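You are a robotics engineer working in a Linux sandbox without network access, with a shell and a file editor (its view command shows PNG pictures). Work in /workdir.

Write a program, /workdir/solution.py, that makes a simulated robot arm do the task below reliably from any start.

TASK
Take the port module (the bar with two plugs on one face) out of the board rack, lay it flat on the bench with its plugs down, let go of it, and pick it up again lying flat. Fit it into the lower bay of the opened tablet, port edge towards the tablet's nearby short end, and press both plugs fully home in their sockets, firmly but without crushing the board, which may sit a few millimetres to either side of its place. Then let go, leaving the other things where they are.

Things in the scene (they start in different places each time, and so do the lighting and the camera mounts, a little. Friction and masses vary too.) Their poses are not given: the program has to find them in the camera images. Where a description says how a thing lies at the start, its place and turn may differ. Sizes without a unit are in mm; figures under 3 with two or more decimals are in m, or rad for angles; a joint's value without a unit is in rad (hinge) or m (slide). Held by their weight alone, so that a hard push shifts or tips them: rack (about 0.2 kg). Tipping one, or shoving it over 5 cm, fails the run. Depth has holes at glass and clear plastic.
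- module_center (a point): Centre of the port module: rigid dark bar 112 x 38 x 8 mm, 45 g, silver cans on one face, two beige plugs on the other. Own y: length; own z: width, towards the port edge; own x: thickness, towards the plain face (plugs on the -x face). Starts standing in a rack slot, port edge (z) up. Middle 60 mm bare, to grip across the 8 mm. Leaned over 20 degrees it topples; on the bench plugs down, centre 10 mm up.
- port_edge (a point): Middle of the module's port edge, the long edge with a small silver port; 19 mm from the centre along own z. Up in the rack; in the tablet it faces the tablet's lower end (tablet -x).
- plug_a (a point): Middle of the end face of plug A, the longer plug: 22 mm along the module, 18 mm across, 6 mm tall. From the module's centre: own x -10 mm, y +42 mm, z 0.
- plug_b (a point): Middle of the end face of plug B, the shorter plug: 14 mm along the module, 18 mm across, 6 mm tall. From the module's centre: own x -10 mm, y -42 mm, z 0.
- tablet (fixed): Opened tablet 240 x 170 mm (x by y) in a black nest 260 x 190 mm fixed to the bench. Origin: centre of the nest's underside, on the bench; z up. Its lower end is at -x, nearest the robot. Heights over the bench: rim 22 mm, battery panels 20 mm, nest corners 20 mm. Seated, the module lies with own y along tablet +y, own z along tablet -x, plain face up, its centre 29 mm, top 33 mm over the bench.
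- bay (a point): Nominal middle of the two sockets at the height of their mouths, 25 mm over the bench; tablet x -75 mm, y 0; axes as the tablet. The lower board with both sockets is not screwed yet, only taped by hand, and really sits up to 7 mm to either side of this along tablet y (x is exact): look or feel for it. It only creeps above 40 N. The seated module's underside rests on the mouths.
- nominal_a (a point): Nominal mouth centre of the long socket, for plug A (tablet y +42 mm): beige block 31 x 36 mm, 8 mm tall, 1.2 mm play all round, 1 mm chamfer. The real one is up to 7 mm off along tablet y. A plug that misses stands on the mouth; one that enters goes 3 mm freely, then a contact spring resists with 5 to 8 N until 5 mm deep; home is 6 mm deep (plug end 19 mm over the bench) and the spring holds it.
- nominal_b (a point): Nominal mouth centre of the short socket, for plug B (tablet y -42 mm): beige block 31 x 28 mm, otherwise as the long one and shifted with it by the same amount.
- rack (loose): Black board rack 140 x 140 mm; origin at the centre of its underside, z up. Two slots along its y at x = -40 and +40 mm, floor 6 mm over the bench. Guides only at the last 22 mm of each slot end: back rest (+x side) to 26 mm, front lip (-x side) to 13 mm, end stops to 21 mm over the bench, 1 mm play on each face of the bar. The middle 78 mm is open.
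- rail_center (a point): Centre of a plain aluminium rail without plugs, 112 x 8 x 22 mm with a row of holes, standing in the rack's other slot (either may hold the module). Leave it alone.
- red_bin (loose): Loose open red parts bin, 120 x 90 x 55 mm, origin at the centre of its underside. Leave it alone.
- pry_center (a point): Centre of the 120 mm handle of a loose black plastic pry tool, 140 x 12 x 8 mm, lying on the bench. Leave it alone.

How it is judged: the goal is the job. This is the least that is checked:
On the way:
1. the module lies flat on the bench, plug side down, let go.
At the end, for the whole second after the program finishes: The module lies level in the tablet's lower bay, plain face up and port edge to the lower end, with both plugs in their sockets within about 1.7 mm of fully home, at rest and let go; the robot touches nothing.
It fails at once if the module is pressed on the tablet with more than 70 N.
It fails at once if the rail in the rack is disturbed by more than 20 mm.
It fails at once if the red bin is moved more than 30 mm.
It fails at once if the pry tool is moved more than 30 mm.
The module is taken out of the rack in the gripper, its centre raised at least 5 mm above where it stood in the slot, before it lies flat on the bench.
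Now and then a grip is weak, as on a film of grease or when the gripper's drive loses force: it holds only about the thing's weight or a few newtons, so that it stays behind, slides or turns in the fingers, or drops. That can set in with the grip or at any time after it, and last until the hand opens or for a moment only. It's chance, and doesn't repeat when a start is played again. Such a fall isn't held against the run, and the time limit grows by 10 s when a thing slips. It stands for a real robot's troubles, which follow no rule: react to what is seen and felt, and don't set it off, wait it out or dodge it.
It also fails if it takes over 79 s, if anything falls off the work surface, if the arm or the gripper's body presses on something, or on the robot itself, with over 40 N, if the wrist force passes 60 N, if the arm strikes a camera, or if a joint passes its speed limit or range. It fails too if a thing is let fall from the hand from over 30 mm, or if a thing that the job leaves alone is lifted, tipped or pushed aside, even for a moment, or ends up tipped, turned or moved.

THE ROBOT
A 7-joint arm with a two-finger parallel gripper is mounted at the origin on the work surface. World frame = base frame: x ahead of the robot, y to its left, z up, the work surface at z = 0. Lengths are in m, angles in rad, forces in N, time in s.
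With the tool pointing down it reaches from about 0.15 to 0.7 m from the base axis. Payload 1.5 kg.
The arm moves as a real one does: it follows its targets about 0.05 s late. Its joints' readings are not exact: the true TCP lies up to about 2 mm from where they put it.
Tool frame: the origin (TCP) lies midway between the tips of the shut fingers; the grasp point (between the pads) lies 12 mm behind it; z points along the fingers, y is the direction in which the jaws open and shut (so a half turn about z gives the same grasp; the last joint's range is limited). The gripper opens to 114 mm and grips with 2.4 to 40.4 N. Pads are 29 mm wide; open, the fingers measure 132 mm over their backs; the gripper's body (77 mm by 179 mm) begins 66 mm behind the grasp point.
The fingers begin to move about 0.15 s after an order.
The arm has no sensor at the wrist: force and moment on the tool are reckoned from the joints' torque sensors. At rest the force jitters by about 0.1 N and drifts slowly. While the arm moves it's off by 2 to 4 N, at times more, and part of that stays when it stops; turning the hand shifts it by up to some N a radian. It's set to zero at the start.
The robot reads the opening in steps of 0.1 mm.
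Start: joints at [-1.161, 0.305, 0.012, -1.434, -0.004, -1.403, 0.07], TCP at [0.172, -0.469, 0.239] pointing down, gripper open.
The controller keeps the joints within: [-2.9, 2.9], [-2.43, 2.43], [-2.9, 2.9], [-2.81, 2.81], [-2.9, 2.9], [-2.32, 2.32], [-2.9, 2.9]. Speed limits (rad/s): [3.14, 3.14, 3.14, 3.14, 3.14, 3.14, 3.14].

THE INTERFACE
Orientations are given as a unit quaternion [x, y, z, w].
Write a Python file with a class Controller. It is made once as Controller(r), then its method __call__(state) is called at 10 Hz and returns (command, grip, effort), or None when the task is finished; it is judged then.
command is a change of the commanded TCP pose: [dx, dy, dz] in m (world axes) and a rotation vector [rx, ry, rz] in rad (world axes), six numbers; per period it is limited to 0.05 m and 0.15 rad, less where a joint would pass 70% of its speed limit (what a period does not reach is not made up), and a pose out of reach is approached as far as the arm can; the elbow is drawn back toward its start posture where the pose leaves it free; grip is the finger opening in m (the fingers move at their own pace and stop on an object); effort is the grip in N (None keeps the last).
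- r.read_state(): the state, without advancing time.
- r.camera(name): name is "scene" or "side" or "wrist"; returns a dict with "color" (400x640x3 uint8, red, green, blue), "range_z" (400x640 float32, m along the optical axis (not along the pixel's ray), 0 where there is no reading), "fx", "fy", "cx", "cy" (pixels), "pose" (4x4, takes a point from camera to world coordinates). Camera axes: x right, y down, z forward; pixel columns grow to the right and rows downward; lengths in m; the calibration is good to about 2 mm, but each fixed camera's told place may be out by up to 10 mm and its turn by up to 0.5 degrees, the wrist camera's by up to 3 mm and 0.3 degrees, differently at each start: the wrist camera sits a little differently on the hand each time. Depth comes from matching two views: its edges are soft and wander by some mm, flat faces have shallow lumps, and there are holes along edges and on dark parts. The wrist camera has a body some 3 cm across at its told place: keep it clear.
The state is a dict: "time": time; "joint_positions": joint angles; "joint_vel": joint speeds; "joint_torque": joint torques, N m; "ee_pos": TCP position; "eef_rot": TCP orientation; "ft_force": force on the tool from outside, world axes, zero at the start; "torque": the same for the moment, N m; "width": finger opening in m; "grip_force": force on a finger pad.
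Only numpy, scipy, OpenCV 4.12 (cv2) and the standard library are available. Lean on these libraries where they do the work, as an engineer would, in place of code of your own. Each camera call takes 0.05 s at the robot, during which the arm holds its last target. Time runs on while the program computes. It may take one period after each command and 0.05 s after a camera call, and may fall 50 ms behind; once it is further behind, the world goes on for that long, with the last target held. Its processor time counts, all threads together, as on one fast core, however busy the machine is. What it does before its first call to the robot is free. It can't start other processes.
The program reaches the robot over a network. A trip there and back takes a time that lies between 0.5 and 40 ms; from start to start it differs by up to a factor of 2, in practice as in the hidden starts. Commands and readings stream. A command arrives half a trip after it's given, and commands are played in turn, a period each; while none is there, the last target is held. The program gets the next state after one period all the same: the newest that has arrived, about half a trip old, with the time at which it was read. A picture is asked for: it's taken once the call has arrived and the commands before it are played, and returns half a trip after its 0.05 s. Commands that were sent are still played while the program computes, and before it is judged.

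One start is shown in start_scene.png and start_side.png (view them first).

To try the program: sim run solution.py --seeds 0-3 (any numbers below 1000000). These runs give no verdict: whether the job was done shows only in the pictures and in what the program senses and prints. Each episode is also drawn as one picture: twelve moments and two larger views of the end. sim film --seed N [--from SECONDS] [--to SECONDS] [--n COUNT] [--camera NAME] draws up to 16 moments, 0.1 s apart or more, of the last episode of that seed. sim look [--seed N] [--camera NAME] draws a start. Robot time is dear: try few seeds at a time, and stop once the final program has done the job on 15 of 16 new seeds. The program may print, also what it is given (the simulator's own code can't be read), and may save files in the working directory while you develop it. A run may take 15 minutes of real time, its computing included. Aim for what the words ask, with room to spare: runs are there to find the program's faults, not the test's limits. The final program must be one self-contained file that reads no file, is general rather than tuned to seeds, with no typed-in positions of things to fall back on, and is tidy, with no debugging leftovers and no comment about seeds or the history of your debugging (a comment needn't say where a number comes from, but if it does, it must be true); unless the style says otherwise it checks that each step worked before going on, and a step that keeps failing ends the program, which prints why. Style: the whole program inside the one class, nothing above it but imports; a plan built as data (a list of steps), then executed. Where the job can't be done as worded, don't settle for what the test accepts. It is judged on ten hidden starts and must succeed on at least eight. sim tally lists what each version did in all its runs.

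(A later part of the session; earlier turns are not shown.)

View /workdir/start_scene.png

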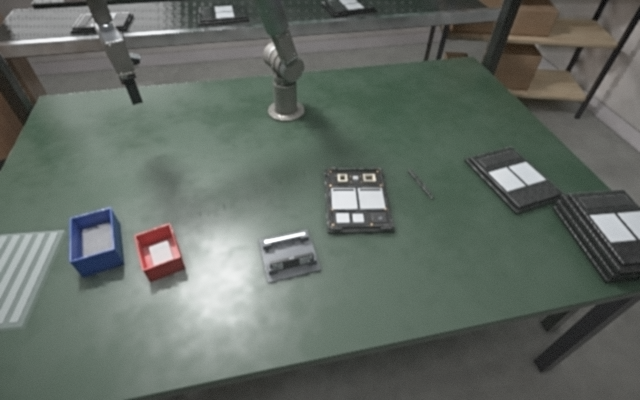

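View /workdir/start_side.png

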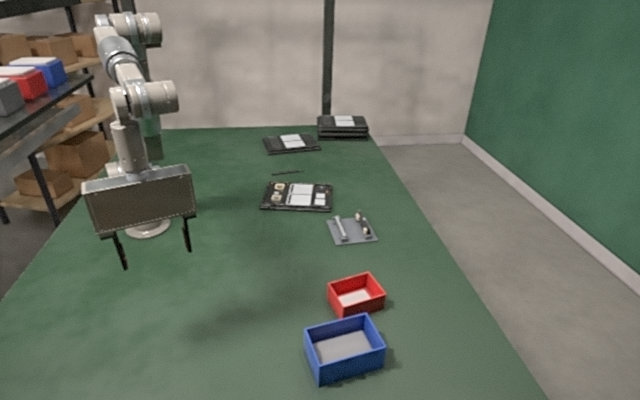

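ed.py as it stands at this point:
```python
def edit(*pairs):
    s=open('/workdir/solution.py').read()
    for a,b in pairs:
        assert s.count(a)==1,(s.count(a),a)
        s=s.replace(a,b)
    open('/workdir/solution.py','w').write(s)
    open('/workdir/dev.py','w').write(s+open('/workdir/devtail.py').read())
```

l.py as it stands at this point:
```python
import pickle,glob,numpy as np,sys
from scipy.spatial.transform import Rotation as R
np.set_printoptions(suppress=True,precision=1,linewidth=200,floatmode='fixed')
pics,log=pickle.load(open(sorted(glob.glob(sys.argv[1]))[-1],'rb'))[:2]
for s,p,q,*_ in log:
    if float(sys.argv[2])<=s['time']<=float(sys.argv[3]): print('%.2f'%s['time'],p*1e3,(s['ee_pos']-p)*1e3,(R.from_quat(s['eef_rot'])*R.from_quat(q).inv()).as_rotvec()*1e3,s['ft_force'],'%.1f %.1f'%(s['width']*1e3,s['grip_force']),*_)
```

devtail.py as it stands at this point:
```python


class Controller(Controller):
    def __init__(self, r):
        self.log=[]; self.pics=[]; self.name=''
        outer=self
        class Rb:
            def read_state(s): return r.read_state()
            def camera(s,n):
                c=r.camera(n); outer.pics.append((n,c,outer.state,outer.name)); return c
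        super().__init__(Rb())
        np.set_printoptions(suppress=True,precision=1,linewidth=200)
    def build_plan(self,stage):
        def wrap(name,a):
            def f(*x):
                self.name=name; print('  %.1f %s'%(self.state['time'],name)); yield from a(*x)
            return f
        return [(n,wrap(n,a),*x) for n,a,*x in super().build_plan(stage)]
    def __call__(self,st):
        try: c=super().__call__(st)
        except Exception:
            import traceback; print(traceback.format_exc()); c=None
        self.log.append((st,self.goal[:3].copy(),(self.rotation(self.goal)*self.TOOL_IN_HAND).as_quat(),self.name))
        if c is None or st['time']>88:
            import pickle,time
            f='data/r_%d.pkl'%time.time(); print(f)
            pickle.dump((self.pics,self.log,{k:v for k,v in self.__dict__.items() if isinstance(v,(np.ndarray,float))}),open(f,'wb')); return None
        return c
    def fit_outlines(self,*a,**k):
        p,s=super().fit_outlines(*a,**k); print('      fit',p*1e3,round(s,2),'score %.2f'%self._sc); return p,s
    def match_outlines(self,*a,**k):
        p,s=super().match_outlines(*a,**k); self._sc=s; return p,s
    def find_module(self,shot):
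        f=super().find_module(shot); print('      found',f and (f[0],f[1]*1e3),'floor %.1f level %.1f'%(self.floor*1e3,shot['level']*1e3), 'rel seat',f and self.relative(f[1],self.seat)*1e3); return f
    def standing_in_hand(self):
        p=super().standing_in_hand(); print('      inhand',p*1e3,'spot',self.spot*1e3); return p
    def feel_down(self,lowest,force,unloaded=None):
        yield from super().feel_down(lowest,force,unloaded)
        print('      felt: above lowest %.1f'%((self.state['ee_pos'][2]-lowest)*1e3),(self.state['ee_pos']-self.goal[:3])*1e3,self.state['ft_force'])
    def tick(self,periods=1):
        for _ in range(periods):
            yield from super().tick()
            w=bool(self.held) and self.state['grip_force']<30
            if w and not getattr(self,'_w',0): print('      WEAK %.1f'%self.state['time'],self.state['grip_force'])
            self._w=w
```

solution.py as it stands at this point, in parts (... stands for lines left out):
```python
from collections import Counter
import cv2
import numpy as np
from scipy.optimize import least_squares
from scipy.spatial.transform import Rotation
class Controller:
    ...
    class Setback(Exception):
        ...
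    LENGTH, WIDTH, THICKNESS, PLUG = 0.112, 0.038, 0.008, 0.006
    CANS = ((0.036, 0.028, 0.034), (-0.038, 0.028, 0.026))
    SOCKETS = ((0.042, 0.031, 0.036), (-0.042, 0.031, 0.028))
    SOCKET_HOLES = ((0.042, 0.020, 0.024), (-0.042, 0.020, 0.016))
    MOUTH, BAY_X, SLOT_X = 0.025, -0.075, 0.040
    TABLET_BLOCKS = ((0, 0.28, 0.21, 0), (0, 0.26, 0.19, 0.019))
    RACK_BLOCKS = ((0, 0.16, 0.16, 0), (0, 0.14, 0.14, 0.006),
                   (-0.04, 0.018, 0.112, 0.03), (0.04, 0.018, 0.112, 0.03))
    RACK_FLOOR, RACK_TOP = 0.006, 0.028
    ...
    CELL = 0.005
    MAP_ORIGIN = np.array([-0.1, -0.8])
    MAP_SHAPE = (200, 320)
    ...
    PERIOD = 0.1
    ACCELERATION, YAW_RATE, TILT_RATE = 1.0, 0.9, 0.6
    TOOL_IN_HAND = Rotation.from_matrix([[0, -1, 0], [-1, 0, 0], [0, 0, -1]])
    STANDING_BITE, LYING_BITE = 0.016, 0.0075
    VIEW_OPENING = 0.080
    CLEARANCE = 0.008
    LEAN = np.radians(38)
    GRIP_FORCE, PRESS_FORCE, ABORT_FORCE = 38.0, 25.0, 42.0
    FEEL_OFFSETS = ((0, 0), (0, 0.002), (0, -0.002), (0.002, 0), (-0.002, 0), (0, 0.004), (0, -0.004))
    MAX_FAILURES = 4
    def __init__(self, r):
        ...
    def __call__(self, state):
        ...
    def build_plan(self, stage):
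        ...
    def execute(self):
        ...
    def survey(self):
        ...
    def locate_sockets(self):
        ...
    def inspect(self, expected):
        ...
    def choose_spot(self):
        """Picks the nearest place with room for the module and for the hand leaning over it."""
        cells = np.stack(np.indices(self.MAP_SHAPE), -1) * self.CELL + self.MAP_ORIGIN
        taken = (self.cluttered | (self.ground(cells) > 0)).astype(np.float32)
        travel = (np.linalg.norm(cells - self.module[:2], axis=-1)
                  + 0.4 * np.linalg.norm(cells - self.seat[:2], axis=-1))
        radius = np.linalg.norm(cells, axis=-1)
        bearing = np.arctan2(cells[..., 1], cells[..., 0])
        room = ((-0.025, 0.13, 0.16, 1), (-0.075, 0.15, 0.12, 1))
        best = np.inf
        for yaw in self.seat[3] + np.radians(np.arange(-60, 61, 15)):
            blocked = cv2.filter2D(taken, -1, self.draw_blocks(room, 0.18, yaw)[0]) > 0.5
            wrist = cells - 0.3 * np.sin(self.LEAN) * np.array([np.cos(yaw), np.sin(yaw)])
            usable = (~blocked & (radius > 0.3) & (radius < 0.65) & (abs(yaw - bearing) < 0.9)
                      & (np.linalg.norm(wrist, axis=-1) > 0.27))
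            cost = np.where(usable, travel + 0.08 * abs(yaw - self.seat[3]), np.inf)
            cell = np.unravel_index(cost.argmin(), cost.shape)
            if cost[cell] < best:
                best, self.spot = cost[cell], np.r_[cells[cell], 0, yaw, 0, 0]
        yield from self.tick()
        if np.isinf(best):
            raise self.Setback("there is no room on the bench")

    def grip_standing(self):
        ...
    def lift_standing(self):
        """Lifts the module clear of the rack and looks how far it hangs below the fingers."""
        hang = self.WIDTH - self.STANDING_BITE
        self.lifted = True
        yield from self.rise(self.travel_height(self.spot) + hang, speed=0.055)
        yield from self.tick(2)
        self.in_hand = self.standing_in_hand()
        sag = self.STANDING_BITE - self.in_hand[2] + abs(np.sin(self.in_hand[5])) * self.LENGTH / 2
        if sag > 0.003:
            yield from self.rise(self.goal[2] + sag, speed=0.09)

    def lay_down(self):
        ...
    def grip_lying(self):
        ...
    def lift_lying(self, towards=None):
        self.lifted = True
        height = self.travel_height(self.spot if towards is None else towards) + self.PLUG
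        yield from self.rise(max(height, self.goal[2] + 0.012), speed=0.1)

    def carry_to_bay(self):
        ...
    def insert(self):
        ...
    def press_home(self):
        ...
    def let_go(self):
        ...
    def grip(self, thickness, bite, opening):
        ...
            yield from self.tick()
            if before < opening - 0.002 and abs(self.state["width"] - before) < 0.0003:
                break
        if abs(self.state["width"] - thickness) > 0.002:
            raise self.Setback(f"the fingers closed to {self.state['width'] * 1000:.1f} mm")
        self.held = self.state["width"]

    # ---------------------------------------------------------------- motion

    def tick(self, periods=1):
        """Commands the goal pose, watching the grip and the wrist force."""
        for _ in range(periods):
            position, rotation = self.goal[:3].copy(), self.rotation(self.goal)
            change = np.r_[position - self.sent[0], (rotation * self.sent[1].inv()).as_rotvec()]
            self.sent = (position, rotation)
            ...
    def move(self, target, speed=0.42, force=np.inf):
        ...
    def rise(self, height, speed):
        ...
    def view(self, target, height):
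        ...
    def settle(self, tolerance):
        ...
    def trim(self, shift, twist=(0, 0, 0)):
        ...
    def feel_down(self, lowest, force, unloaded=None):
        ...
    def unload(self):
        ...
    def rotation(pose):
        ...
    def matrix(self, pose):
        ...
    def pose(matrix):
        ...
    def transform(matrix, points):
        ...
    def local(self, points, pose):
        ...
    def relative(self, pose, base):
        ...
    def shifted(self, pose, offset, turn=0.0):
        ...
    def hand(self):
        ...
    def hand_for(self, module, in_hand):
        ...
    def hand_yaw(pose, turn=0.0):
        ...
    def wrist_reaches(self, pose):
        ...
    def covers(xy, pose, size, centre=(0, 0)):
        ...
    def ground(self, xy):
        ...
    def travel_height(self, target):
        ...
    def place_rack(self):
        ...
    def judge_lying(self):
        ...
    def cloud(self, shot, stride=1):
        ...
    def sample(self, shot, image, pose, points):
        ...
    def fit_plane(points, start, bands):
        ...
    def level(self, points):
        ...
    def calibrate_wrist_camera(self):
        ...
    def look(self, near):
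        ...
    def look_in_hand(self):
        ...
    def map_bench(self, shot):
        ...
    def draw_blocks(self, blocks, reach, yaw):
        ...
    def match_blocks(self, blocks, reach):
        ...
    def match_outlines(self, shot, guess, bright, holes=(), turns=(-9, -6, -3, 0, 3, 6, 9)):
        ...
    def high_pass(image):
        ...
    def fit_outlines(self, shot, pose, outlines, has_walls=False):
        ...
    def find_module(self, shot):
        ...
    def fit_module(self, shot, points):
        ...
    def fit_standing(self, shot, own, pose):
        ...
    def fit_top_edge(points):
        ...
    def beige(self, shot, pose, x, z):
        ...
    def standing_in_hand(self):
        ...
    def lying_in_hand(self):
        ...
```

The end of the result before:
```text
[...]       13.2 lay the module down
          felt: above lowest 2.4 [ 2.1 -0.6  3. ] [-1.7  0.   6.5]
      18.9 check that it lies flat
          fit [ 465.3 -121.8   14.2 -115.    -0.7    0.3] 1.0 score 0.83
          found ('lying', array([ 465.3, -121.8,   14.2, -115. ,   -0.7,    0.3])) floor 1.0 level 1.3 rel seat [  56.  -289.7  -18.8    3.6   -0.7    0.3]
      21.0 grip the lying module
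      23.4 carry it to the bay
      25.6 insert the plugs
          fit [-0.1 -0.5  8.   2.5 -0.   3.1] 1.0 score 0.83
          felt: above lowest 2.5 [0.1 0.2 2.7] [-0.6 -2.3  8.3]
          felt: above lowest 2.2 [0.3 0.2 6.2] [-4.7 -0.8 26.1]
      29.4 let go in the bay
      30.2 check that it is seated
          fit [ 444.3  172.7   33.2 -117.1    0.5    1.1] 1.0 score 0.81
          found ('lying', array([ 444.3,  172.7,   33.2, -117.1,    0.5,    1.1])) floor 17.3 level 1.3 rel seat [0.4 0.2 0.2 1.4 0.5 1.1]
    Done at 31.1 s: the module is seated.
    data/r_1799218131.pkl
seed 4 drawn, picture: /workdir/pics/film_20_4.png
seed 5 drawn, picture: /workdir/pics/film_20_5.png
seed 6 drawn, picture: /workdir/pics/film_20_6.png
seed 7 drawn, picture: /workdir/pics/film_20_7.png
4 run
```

```bash
cd /workdir; sed -i "s|f='data/r_%d.pkl'%time.time()|f='data/r_%d.pkl'%(time.time()*1000)|" devtail.py; python3 - <<'E'
import pickle,numpy as np
np.set_printoptions(suppress=True,precision=2,linewidth=200)
log=pickle.load(open('data/r_1799218131.pkl','rb'))[1]
print(log[-1][0]['time'])
for s,p,q,n in log:
    if 12.5<s['time']<21.5: print(round(s['time'],1),s['joint_positions'],abs(s['joint_vel']).max().round(2),(s['ee_pos']-p)*1e3,n[:8])
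E
sim film --seed 4 --from 13 --to 20.5 --n 16 --camera side
```

```text
32.5917
12.5 [-0.32  0.56  0.02 -1.57 -0.01 -1.02  1.31] 0.0 [-0.11 -0.34  0.53] lift the
12.6 [-0.32  0.56  0.02 -1.57 -0.01 -1.02  1.31] 0.0 [ 0.89 -0.68  0.52] lay the 
12.8 [-0.32  0.56  0.02 -1.57 -0.01 -1.02  1.31] 0.05 [ 3.86 -1.81  0.95] lay the 
12.9 [-0.32  0.55  0.02 -1.58 -0.01 -0.99  1.31] 0.24 [ 9.84 -3.62  1.73] lay the 
13.0 [-0.32  0.53  0.01 -1.61  0.   -0.97  1.31] 0.42 [10.06 -3.1   1.34] lay the 
13.1 [-0.33  0.5   0.01 -1.66  0.01 -0.92  1.3 ] 0.59 [12.12 -3.15  1.34] lay the 
13.2 [-0.33  0.47  0.   -1.72  0.03 -0.85  1.29] 0.69 [13.76 -3.22  1.48] lay the 
13.3 [-0.33  0.43 -0.   -1.79  0.05 -0.78  1.27] 0.78 [15.04 -3.42  1.6 ] lay the 
13.4 [-0.33  0.39 -0.   -1.86  0.08 -0.7   1.25] 0.85 [15.74 -3.72  1.67] lay the 
13.5 [-0.34  0.35 -0.01 -1.93  0.11 -0.61  1.23] 0.9 [15.98 -3.87  1.7 ] lay the 
13.6 [-0.36  0.31 -0.   -2.01  0.16 -0.52  1.19] 0.91 [15.22 -4.99  1.74] lay the 
13.7 [-0.38  0.27  0.01 -2.09  0.21 -0.43  1.14] 0.9 [14.33 -5.57  1.69] lay the 
13.8 [-0.42  0.23  0.04 -2.16  0.28 -0.34  1.07] 0.85 [13.42 -5.13  1.62] lay the 
13.9 [-0.47  0.19  0.1  -2.23  0.38 -0.26  0.98] 1.2 [12.53 -3.67  1.6 ] lay the 
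14.0 [-0.58  0.16  0.2  -2.29  0.53 -0.19  0.83] 1.85 [11.65 -1.33  1.66] lay the 
14.1 [-0.73  0.13  0.34 -2.35  0.73 -0.14  0.63] 2.16 [ 9.6  -1.18  1.56] lay the 
14.2 [-0.88  0.11  0.48 -2.38  0.94 -0.12  0.41] 2.11 [ 8.41 -4.03  1.85] lay the 
14.3 [-0.99  0.1   0.57 -2.41  1.14 -0.11  0.19] 2.27 [ 7.21 -3.59  1.78] lay the 
14.4 [-1.05  0.1   0.61 -2.42  1.31 -0.11  0.  ] 1.32 [ 5.06 -4.26  4.96] lay the 
14.5 [-1.05  0.1   0.59 -2.42  1.41 -0.12 -0.11] 1.02 [ 4.82 -5.41 13.15] lay the 
14.6 [-1.03  0.12  0.56 -2.42  1.54 -0.12 -0.25] 2.03 [ 5.58 -3.93 19.16] lay the 
14.7 [-1.02  0.15  0.53 -2.42  1.72 -0.13 -0.47] 2.18 [ 5.89 -2.91 20.33] lay the 
14.8 [-0.97  0.18  0.44 -2.43  1.89 -0.15 -0.66] 1.57 [ 3.28 -6.01 15.24] lay the 
14.9 [-0.88  0.21  0.32 -2.42  1.98 -0.18 -0.78] 0.93 [ 1.19 -4.24  7.15] lay the 
15.0 [-0.81  0.22  0.25 -2.42  1.99 -0.2  -0.79] 0.54 [ 0.94 -3.79  4.56] lay the 
15.1 [-0.77  0.22  0.2  -2.41  1.97 -0.21 -0.77] 0.45 [ 1.54 -3.74  5.83] lay the 
15.2 [-0.73  0.23  0.16 -2.4   1.96 -0.22 -0.75] 0.49 [ 1.7  -3.55  6.72] lay the 
15.3 [-0.68  0.23  0.11 -2.4   1.95 -0.23 -0.75] 0.46 [ 1.24 -2.54  6.74] lay the 
15.4 [-0.64  0.24  0.07 -2.4   1.95 -0.24 -0.74] 0.4 [ 1.37 -0.71  6.78] lay the 
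15.5 [-0.6   0.25  0.03 -2.39  1.95 -0.25 -0.74] 0.41 [2.19 2.06 6.9 ] lay the 
15.6 [-0.57  0.25 -0.01 -2.39  1.95 -0.26 -0.74] 0.38 [2.1  2.76 6.94] lay the 
15.7 [-0.54  0.26 -0.05 -2.39  1.95 -0.27 -0.73] 0.35 [1.48 2.06 6.94] lay the 
15.8 [-0.51  0.27 -0.08 -2.38  1.94 -0.28 -0.73] 0.33 [1.   1.4  6.95] lay the 
15.9 [-0.48  0.27 -0.11 -2.38  1.94 -0.29 -0.72] 0.3 [0.7  0.98 6.97] lay the 
16.0 [-0.46  0.28 -0.14 -2.38  1.94 -0.3  -0.72] 0.28 [0.82 0.89 6.84] lay the 
16.1 [-0.43  0.29 -0.17 -2.37  1.94 -0.32 -0.71] 0.27 [0.99 0.85 6.25] lay the 
16.2 [-0.41  0.3  -0.2  -2.37  1.94 -0.33 -0.71] 0.25 [0.91 0.7  5.58] lay the 
16.3 [-0.39  0.31 -0.22 -2.37  1.95 -0.34 -0.71] 0.24 [1.01 0.53 5.36] lay the 
16.4 [-0.37  0.32 -0.24 -2.36  1.95 -0.35 -0.71] 0.23 [1.94 0.21 3.49] lay the 
16.5 [-0.35  0.32 -0.26 -2.36  1.95 -0.35 -0.7 ] 0.26 [ 2.35 -0.01  0.33] lay the 
16.6 [-0.34  0.32 -0.28 -2.36  1.92 -0.35 -0.67] 0.42 [ 1.13  0.24 -1.28] lay the 
16.7 [-0.33  0.31 -0.29 -2.36  1.89 -0.34 -0.64] 0.25 [-1.09  0.78 -0.78] lay the 
16.8 [-0.32  0.31 -0.3  -2.35  1.88 -0.34 -0.62] 0.12 [-1.02  0.89  0.65] lay the 
16.9 [-0.31  0.31 -0.31 -2.35  1.88 -0.35 -0.62] 0.13 [-0.65  0.35  1.81] lay the 
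17.0 [-0.29  0.31 -0.32 -2.35  1.87 -0.35 -0.61] 0.12 [0.11 0.22 3.17] lay the 
17.1 [-0.28  0.31 -0.33 -2.35  1.87 -0.36 -0.61] 0.11 [0.73 0.1  4.34] lay the 
17.2 [-0.27  0.31 -0.34 -2.35  1.87 -0.36 -0.61] 0.1 [0.95 0.1  4.56] lay the 
17.3 [-0.26  0.32 -0.35 -2.34  1.87 -0.36 -0.6 ] 0.1 [0.87 0.13 4.29] lay the 
17.4 [-0.26  0.32 -0.36 -2.34  1.87 -0.37 -0.6 ] 0.09 [0.71 0.2  3.91] lay the 
17.5 [-0.25  0.32 -0.37 -2.34  1.87 -0.37 -0.6 ] 0.09 [0.65 0.23 3.66] lay the 
17.6 [-0.24  0.33 -0.38 -2.34  1.87 -0.37 -0.59] 0.08 [1.32 0.11 2.54] lay the 
17.7 [-0.23  0.33 -0.39 -2.34  1.86 -0.37 -0.59] 0.09 [ 2.99 -0.14  0.09] lay the 
17.8 [-0.23  0.33 -0.4  -2.34  1.85 -0.37 -0.58] 0.2 [ 4.43 -0.23 -3.53] lay the 
17.9 [-0.22  0.31 -0.4  -2.34  1.83 -0.37 -0.55] 0.3 [ 6.28 -0.91 -4.85] lay the 
18.0 [-0.22  0.3  -0.4  -2.34  1.79 -0.36 -0.52] 0.39 [ 8.01 -1.65 -4.61] lay the 
18.1 [-0.21  0.28 -0.4  -2.34  1.75 -0.35 -0.48] 0.44 [ 8.19 -1.73 -4.24] lay the 
18.2 [-0.21  0.25 -0.4  -2.35  1.7  -0.34 -0.43] 0.46 [ 7.61 -1.65 -3.2 ] lay the 
18.3 [-0.2   0.23 -0.4  -2.35  1.66 -0.33 -0.39] 0.43 [ 6.18 -1.85 -1.39] lay the 
18.4 [-0.2   0.22 -0.4  -2.35  1.62 -0.32 -0.35] 0.32 [ 3.97 -2.26  1.18] lay the 
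18.5 [-0.2   0.21 -0.4  -2.35  1.6  -0.32 -0.32] 0.15 [ 2.15 -2.14  3.06] check th
18.6 [-0.2   0.2  -0.39 -2.36  1.57 -0.31 -0.3 ] 0.42 [ 0.48 -2.03  2.58] check th
18.7 [-0.2   0.2  -0.39 -2.35  1.51 -0.3  -0.22] 1.24 [-3.37 -3.14 -0.04] check th
18.8 [-0.16  0.19 -0.39 -2.34  1.38 -0.28 -0.06] 2.08 [-4.17 -3.18 -1.1 ] check th
18.9 [-0.08  0.19 -0.43 -2.31  1.2  -0.28  0.16] 2.17 [-3.65 -1.97 -0.57] check th
19.0 [ 0.02  0.21 -0.5  -2.28  1.02 -0.3   0.37] 2.18 [-3.95 -1.54 -0.81] check th
19.1 [ 0.13  0.23 -0.58 -2.24  0.86 -0.34  0.58] 1.8 [-4.5  -2.08 -1.17] check th
19.2 [ 0.22  0.26 -0.65 -2.2   0.73 -0.4   0.74] 1.37 [-4.69 -1.54 -1.5 ] check th
19.3 [ 0.28  0.29 -0.69 -2.15  0.64 -0.47  0.86] 1.06 [-4.33 -0.48 -1.62] check th
19.4 [ 0.31  0.32 -0.71 -2.1   0.57 -0.55  0.96] 0.79 [-4.32 -0.42 -1.53] check th
19.5 [ 0.32  0.35 -0.72 -2.05  0.51 -0.63  1.03] 0.78 [-4.31 -0.31 -1.34] check th
19.6 [ 0.32  0.37 -0.72 -2.    0.47 -0.71  1.08] 0.76 [-4.59 -1.35 -0.63] check th
19.7 [ 0.31  0.4  -0.7  -1.95  0.43 -0.78  1.13] 0.69 [-4.38 -1.09 -0.07] check th
19.8 [ 0.3   0.42 -0.69 -1.91  0.4  -0.84  1.16] 0.61 [-3.81  0.03  0.49] check th
19.9 [ 0.29  0.44 -0.66 -1.87  0.38 -0.9   1.19] 0.51 [-3.2   1.21  1.11] check th
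20.0 [ 0.27  0.45 -0.64 -1.84  0.36 -0.94  1.22] 0.37 [-2.57  2.09  1.82] check th
20.1 [ 0.25  0.46 -0.62 -1.82  0.34 -0.97  1.24] 0.21 [-1.63  2.93  2.58] check th
20.2 [ 0.24  0.46 -0.6  -1.81  0.32 -0.99  1.25] 0.19 [0.68 1.87 3.12] check th
20.3 [ 0.22  0.46 -0.58 -1.81  0.31 -0.99  1.26] 0.18 [0.09 1.39 2.16] check th
20.4 [ 0.21  0.46 -0.56 -1.81  0.3  -0.99  1.27] 0.17 [0.57 0.85 1.96] check th
20.5 [ 0.2   0.45 -0.55 -1.81  0.29 -0.99  1.28] 0.16 [1.83 0.17 2.75] check th
20.6 [ 0.19  0.44 -0.53 -1.81  0.27 -0.99  1.29] 0.16 [1.45 0.06 2.97] check th
20.7 [ 0.18  0.44 -0.51 -1.81  0.26 -0.98  1.3 ] 0.15 [1.02 0.06 3.03] check th
20.8 [ 0.17  0.43 -0.5  -1.82  0.25 -0.98  1.31] 0.13 [ 0.8  -0.19  2.89] check th
20.9 [ 0.16  0.42 -0.49 -1.83  0.24 -0.97  1.32] 0.13 [ 0.08 -0.49  2.32] check th
21.0 [ 0.15  0.42 -0.47 -1.83  0.23 -0.96  1.33] 0.13 [0.36 1.79 4.72] grip the
21.2 [ 0.15  0.41 -0.46 -1.84  0.23 -0.95  1.34] 0.16 [ 2.26  8.21 11.21] grip the
21.3 [ 0.13  0.41 -0.45 -1.85  0.22 -0.94  1.33] 0.26 [ 3.68 13.82 18.19] grip the
21.4 [ 0.1   0.42 -0.43 -1.86  0.22 -0.92  1.31] 0.33 [ 4.39 15.16 22.06] grip the
picture: /workdir/pics/part_0_4.png
```

```bash
cd /workdir; python3 - <<'E'
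from ed import edit
edit(('''        """Picks the nearest place with room for the module and for the hand leaning over it."""
''','''        """Picks the nearest place with room for the module and for the hand leaning over it.

        The lean is kept oblique to the arm: leaning straight out would line the hand up with the
        forearm, where the wrist is singular.
        """
'''),
('''        for yaw in self.seat[3] + np.radians(np.arange(-60, 61, 15)):''','''        for yaw in np.radians(np.arange(-15, 91, 15)):'''),
('''(abs(yaw - bearing) < 0.9)
                      & (np.linalg.norm(wrist, axis=-1) > 0.27))''','''(yaw - bearing > 0.65)
                      & (yaw - bearing < 1.1) & (np.linalg.norm(wrist, axis=-1) > 0.31))'''),
('''        self.lifted = True
        yield from self.rise(self.travel_height(self.spot) + hang, speed=0.055)
''','''        yield from self.lift(self.travel_height(self.spot) + hang, speed=0.055)
'''),
('''        self.lifted = True
        height = self.travel_height(self.spot if towards is None else towards) + self.PLUG
        yield from self.rise(max(height, self.goal[2] + 0.012), speed=0.1)
''','''        height = self.travel_height(self.spot if towards is None else towards) + self.PLUG
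        yield from self.lift(max(height, self.goal[2] + 0.012), speed=0.08)
'''),
('''    # ---------------------------------------------------------------- motion
''','''    def lift(self, height, speed):
        """Raises the gripped module, and puts it straight back if the grip is felt to weaken."""
        grasp = self.goal.copy()
        for command in self.rise(height, speed):
            yield command
            if self.state["grip_force"] < self.GRIP_FORCE / 2:
                break
        else:
            self.lifted = True
            return
        self.held = None
        self.goal[2] = self.state["ee_pos"][2]
        yield from self.move(grasp, speed=0.05, force=10.0)
        raise self.Setback("the grip is weak")

    # ---------------------------------------------------------------- motion
'''))
E
sim run dev.py --seeds 8-13 | grep -vE "^ +(fit|felt|found|inhand)|^ +[0-9.]+ [a-z]+ |drawn"
```

```text
seed 8: ran (39.88 s, 0.25 s of it while the program computed)
  peaks (forces smoothed over 0.04 s; joint_speed as a share of its limit): {'wrist_N': 28.2, 'joint_speed': 0.77}
  printed:
    24.7 s: could not carry it to the bay: the fingers ran into something
    Done at 38.5 s: the module is seated.
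    data/r_1799218265348.pkl
seed 9: ran (34.2 s, 0.33 s of it while the program computed)
  peaks (forces smoothed over 0.04 s; joint_speed as a share of its limit): {'wrist_N': 29.29, 'joint_speed': 0.55}
  printed:
    Done at 32.8 s: the module is seated.
    data/r_1799218260096.pkl
seed 10: ran (34.41 s, 0.29 s of it while the program computed)
  peaks (forces smoothed over 0.04 s; joint_speed as a share of its limit): {'wrist_N': 28.39, 'joint_speed': 0.62}
  printed:
    Done at 33.0 s: the module is seated.
    data/r_1799218256938.pkl
seed 11: ran (34.57 s, 0.25 s of it while the program computed)
  peaks (forces smoothed over 0.04 s; joint_speed as a share of its limit): {'wrist_N': 30.29, 'joint_speed': 0.76}
  printed:
    Done at 33.2 s: the module is seated.
    data/r_1799218259881.pkl
seed 12: ran (34.25 s, 0.33 s of it while the program computed)
  peaks (forces smoothed over 0.04 s; joint_speed as a share of its limit): {'wrist_N': 26.77, 'joint_speed': 0.67}
  printed:
    Done at 32.8 s: the module is seated.
    data/r_1799218293401.pkl
seed 13: ran (33.65 s, 0.25 s of it while the program computed)
  peaks (forces smoothed over 0.04 s; joint_speed as a share of its limit): {'wrist_N': 28.25, 'joint_speed': 0.79}
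  printed:
    Done at 32.3 s: the module is seated.
    data/r_1799218292560.pkl
6 run
```

```bash
cd /workdir; python3 l.py data/r_1799218265348.pkl 23.3 26.5; cat > js.py <<'E'
import pickle,numpy as np,sys
np.set_printoptions(suppress=True,precision=2,linewidth=200)
for f in sys.argv[1:]:
    _,log,d=pickle.load(open(f,'rb'))
    Q=np.array([s['joint_positions'] for s,*_ in log]); print(f,'spot',d['spot'][[0,1,3]],Q.min(0),Q.max(0))
    for s,p,q,n in log:
        if abs(s['joint_vel']).max()>1.7: print('  ',round(s['time'],1),s['joint_positions'],s['joint_vel'],n)
E
python3 js.py $(ls data/r_*.pkl | grep -E '_[0-9]{13}')
```

```text
23.32 [ 419.8 -189.2    6.6] [-0.2 -0.2  0.3] [-0.5  0.6 -0.8] [-0.2  1.5  0.9] 37.6 38.0 grip the lying module
23.42 [ 419.8 -189.2    8.9] [-0.2 -0.2 -2.0] [-0.5  0.8 -0.8] [-0.3  1.6  1.3] 37.6 38.0 carry it to the bay
23.52 [ 419.8 -189.2   14.5] [-0.2 -0.2 -7.6] [-0.5  1.1 -0.8] [-0.2  1.4  1.6] 37.6 38.0 carry it to the bay
23.62 [ 419.8 -189.2   21.8] [ -1.4   0.3 -13.6] [ 0.6  3.8 -1.0] [-0.0  0.7 -1.5] 37.6 38.0 carry it to the bay
23.72 [ 419.8 -189.2   29.1] [ -4.8   1.6 -15.3] [ 4.2 12.4 -1.3] [-1.0  1.8 -1.2] 37.6 38.0 carry it to the bay
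23.82 [ 419.8 -189.2   34.8] [ -2.5   0.6 -12.6] [ 1.5  5.6 -1.2] [ 0.3  1.2 -1.3] 37.6 38.0 carry it to the bay
23.92 [ 419.8 -189.2   29.3] [ 0.0 -0.5  1.0] [-1.2 -1.3 -1.2] [ 0.9  0.9 -0.4] 37.8 12.0 carry it to the bay
24.02 [ 419.8 -189.2   26.6] [-0.4 -0.4  8.1] [-1.1  0.2 -0.6] [-0.0 -0.5 -0.3] 37.9 3.3 carry it to the bay
24.12 [ 419.8 -189.2   22.8] [ 1.9 -0.7 10.0] [-2.8 -5.7 -0.7] [ 1.4  1.0 -1.7] 37.3 38.0 carry it to the bay
24.22 [ 419.8 -189.2   18.5] [ 3.4 -1.1 11.4] [-4.6 -9.8  0.1] [-0.6  1.6 -1.3] 37.3 38.0 carry it to the bay
24.32 [ 419.8 -189.2   14.1] [ 1.0 -0.1 10.7] [-1.9 -2.6  0.1] [ 1.0  1.7 -0.2] 37.3 38.0 carry it to the bay
24.42 [ 419.8 -189.2   10.4] [ 0.1 -0.0  9.1] [-1.2 -0.0 -0.3] [1.1 1.4 0.3] 37.3 38.0 carry it to the bay
24.52 [ 419.8 -189.2    7.7] [-0.0 -0.1  7.0] [-0.9  0.1 -0.8] [ 0.1  1.7 -0.7] 37.3 38.0 carry it to the bay
24.62 [ 419.8 -189.2    6.6] [-0.2 -0.1  4.0] [-0.6  0.6 -1.0] [ 0.6  2.1 -0.9] 37.3 38.0 carry it to the bay
24.72 [ 419.7 -189.4    9.9] [0.0 0.0 0.0] [-1.7  1.4 -0.6] [-2.2  1.6 10.4] 37.3 38.0 free the hand
24.82 [ 419.7 -189.4    9.9] [ 0.4 -0.1 -0.0] [-1.9  0.1 -1.0] [-1.7  2.1 11.9] 37.3 38.0 free the hand
24.92 [ 419.7 -189.4    9.9] [ 0.5 -0.1  0.0] [-1.6 -0.2 -1.0] [0.4 0.9 3.7] 37.7 3.8 free the hand
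25.02 [ 419.7 -189.4    9.9] [ 0.3  0.4 -0.4] [-0.6  0.0 -0.7] [1.8 1.9 0.5] 46.0 0.0 free the hand
25.12 [ 419.7 -189.4   13.0] [ 0.2  0.6 -3.7] [-0.0  0.8 -0.2] [ 0.2  1.2 -0.6] 53.9 0.0 free the hand
25.22 [ 419.7 -189.4   19.9] [  0.0   0.4 -10.5] [-0.1  0.9 -0.1] [ 0.6  1.2 -0.7] 55.2 0.0 free the hand
25.32 [ 419.7 -189.4   26.8] [ -2.3   0.9 -14.5] [ 1.8  5.9 -0.2] [-0.4  1.3 -0.5] 55.3 0.0 free the hand
25.42 [ 419.7 -189.4   29.9] [ -3.7   1.2 -10.2] [ 3.2  9.4 -0.4] [-0.3  0.6 -2.2] 55.3 0.0 free the hand
25.52 [ 419.2 -188.0   33.7] [-0.3 -1.5 -6.5] [-0.0  1.0 -0.5] [0.8 2.3 0.2] 55.3 0.0 look for the module
25.62 [ 418.0 -184.2   43.8] [  1.6  -5.5 -12.8] [-0.7 -1.6 -1.4] [ 0.7  0.7 -1.3] 55.3 0.0 look for the module
25.72 [ 416.3 -178.7   58.4] [  1.5 -10.2 -22.7] [ 0.6  0.2 -5.3] [ 1.0  0.8 -2.9] 55.8 0.0 look for the module
25.82 [ 414.2 -172.2   75.8] [  1.9 -12.2 -28.9] [ 1.4  1.7 -5.7] [ 0.3  0.2 -2.3] 64.1 0.0 look for the module
25.92 [ 412.0 -165.3   94.1] [  3.6 -12.8 -31.6] [ 0.6 -1.2 -3.6] [ 0.4  1.3 -0.5] 75.0 0.0 look for the module
26.02 [ 410.0 -158.8  111.5] [  3.7 -12.7 -31.2] [ 0.4 -1.6 -3.1] [ 0.5  2.1 -1.5] 79.4 0.0 look for the module
26.12 [ 408.2 -153.3  126.1] [  3.4 -11.3 -27.5] [ 0.1 -2.0 -2.8] [ 1.2  1.7 -1.9] 80.0 0.0 look for the module
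26.22 [ 407.0 -149.5  136.2] [  2.4  -8.3 -20.5] [-0.2 -1.4 -1.7] [ 0.5  1.3 -0.5] 80.0 0.0 look for the module
26.32 [ 406.6 -148.1  140.0] [  0.8  -3.8 -10.3] [ 0.4  0.2 -0.7] [ 1.5  2.3 -0.0] 80.0 0.0 look for the module
26.42 [ 406.6 -148.1  140.0] [-0.7 -0.9 -1.4] [-0.1  1.0 -0.9] [-1.4  2.2  0.7] 80.0 0.0 look for the module
data/r_1799218256938.pkl spot [ 0.4  -0.31  0.  ] [-1.32  0.01 -0.14 -2.18 -0.19 -1.4  -0.46] [ 0.45  0.65  0.43 -1.28  1.2  -0.42  2.41]
   14.7 [-0.88  0.33  0.2  -2.    0.38 -0.5   0.64] [-1.03 -0.22  0.63 -0.52  1.19  0.44 -1.72] lay the module down
   14.8 [-0.98  0.31  0.26 -2.05  0.5  -0.47  0.47] [-1.07 -0.14  0.59 -0.44  1.3   0.27 -1.75] lay the module down
   14.8 [-1.09  0.3   0.33 -2.09  0.63 -0.45  0.29] [-1.01 -0.07  0.57 -0.36  1.21  0.17 -1.73] lay the module down
data/r_1799218259881.pkl spot [ 0.39 -0.06  0.79] [-1.16 -0.16 -0.1  -2.27 -0.2  -1.4  -0.7 ] [ 0.74  0.52  0.68 -1.44  1.05 -0.49  2.7 ]
   14.6 [-0.36  0.22  0.11 -2.11  0.18 -0.54  1.03] [-0.69 -0.32  0.47 -0.51  0.98  0.44 -1.96] lay the module down
   14.7 [-0.43  0.2   0.16 -2.16  0.28 -0.51  0.82] [-0.85 -0.24  0.54 -0.41  1.2   0.24 -2.18] lay the module down
   14.8 [-0.52  0.17  0.21 -2.2   0.41 -0.49  0.6 ] [-0.85 -0.15  0.49 -0.3   1.18  0.01 -2.18] lay the module down
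   14.9 [-0.6   0.16  0.25 -2.22  0.53 -0.5   0.39] [-0.81 -0.07  0.36 -0.22  1.23 -0.17 -2.24] lay the module down
   15.0 [-0.68  0.16  0.28 -2.24  0.65 -0.53  0.16] [-0.67  0.01  0.15 -0.16  1.11 -0.36 -2.16] lay the module down
   15.1 [-0.74  0.16  0.29 -2.25  0.75 -0.57 -0.04] [-0.53  0.08  0.02 -0.08  0.83 -0.44 -1.82] lay the module down
data/r_1799218260096.pkl spot [ 0.48 -0.01  0.79] [-1.16 -0.01 -0.11 -2.17 -0.2  -1.4  -0.52] [ 0.49  0.68  0.46 -1.42  1.08 -0.54  2.13]
data/r_1799218265348.pkl spot [ 0.44 -0.19  0.26] [-1.23 -0.09 -0.11 -2.25 -0.14 -1.4  -0.54] [ 0.58  0.83  0.59 -1.09  1.24 -0.4   2.15]
   14.5 [-0.73  0.34  0.27 -1.98  0.28 -0.48  0.81] [-1.08 -0.4   0.84 -0.82  1.22  0.55 -1.86] lay the module down
   14.6 [-0.84  0.3   0.36 -2.06  0.4  -0.43  0.61] [-1.24 -0.3   0.9  -0.7   1.47  0.38 -2.41] lay the module down
   14.7 [-0.97  0.28  0.45 -2.12  0.56 -0.41  0.39] [-1.2  -0.19  0.86 -0.56  1.53  0.17 -2.16] lay the module down
   14.8 [-1.08  0.26  0.52 -2.17  0.7  -0.41  0.18] [-0.95 -0.1   0.61 -0.41  1.35 -0.03 -1.95] lay the module down
data/r_1799218292560.pkl spot [ 0.46 -0.06  0.52] [-1.16  0.05 -0.12 -2.28 -0.2  -1.4  -0.58] [ 0.42  0.68  0.51 -1.22  1.28 -0.41  2.26]
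   14.1 [-0.36  0.3   0.19 -2.02  0.25 -0.49  0.9 ] [-0.93 -0.36  0.69 -0.69  1.12  0.59 -1.79] lay the module down
   14.2 [-0.46  0.27  0.26 -2.09  0.37 -0.44  0.71] [-1.14 -0.28  0.82 -0.6   1.44  0.39 -2.13] lay the module down
   14.3 [-0.58  0.24  0.34 -2.14  0.52 -0.42  0.49] [-1.22 -0.18  0.8  -0.49  1.5   0.18 -2.07] lay the module down
   14.4 [-0.7   0.23  0.42 -2.19  0.67 -0.41  0.27] [-1.15 -0.09  0.75 -0.41  1.51  0.05 -2.19] lay the module down
   14.5 [-0.8   0.22  0.48 -2.22  0.81 -0.42  0.07] [-0.78 -0.01  0.37 -0.27  1.27 -0.19 -1.91] lay the module down
data/r_1799218293401.pkl spot [ 0.54 -0.09  0.52] [-1.16  0.1  -0.05 -2.11 -0.19 -1.45 -0.26] [ 0.3   0.79  0.64 -0.9   0.99 -0.35  1.92]
   14.6 [-0.54  0.38  0.34 -1.94  0.32 -0.47  0.69] [-1.11 -0.19  0.85 -0.56  0.85  0.4  -1.72] lay the module down
```

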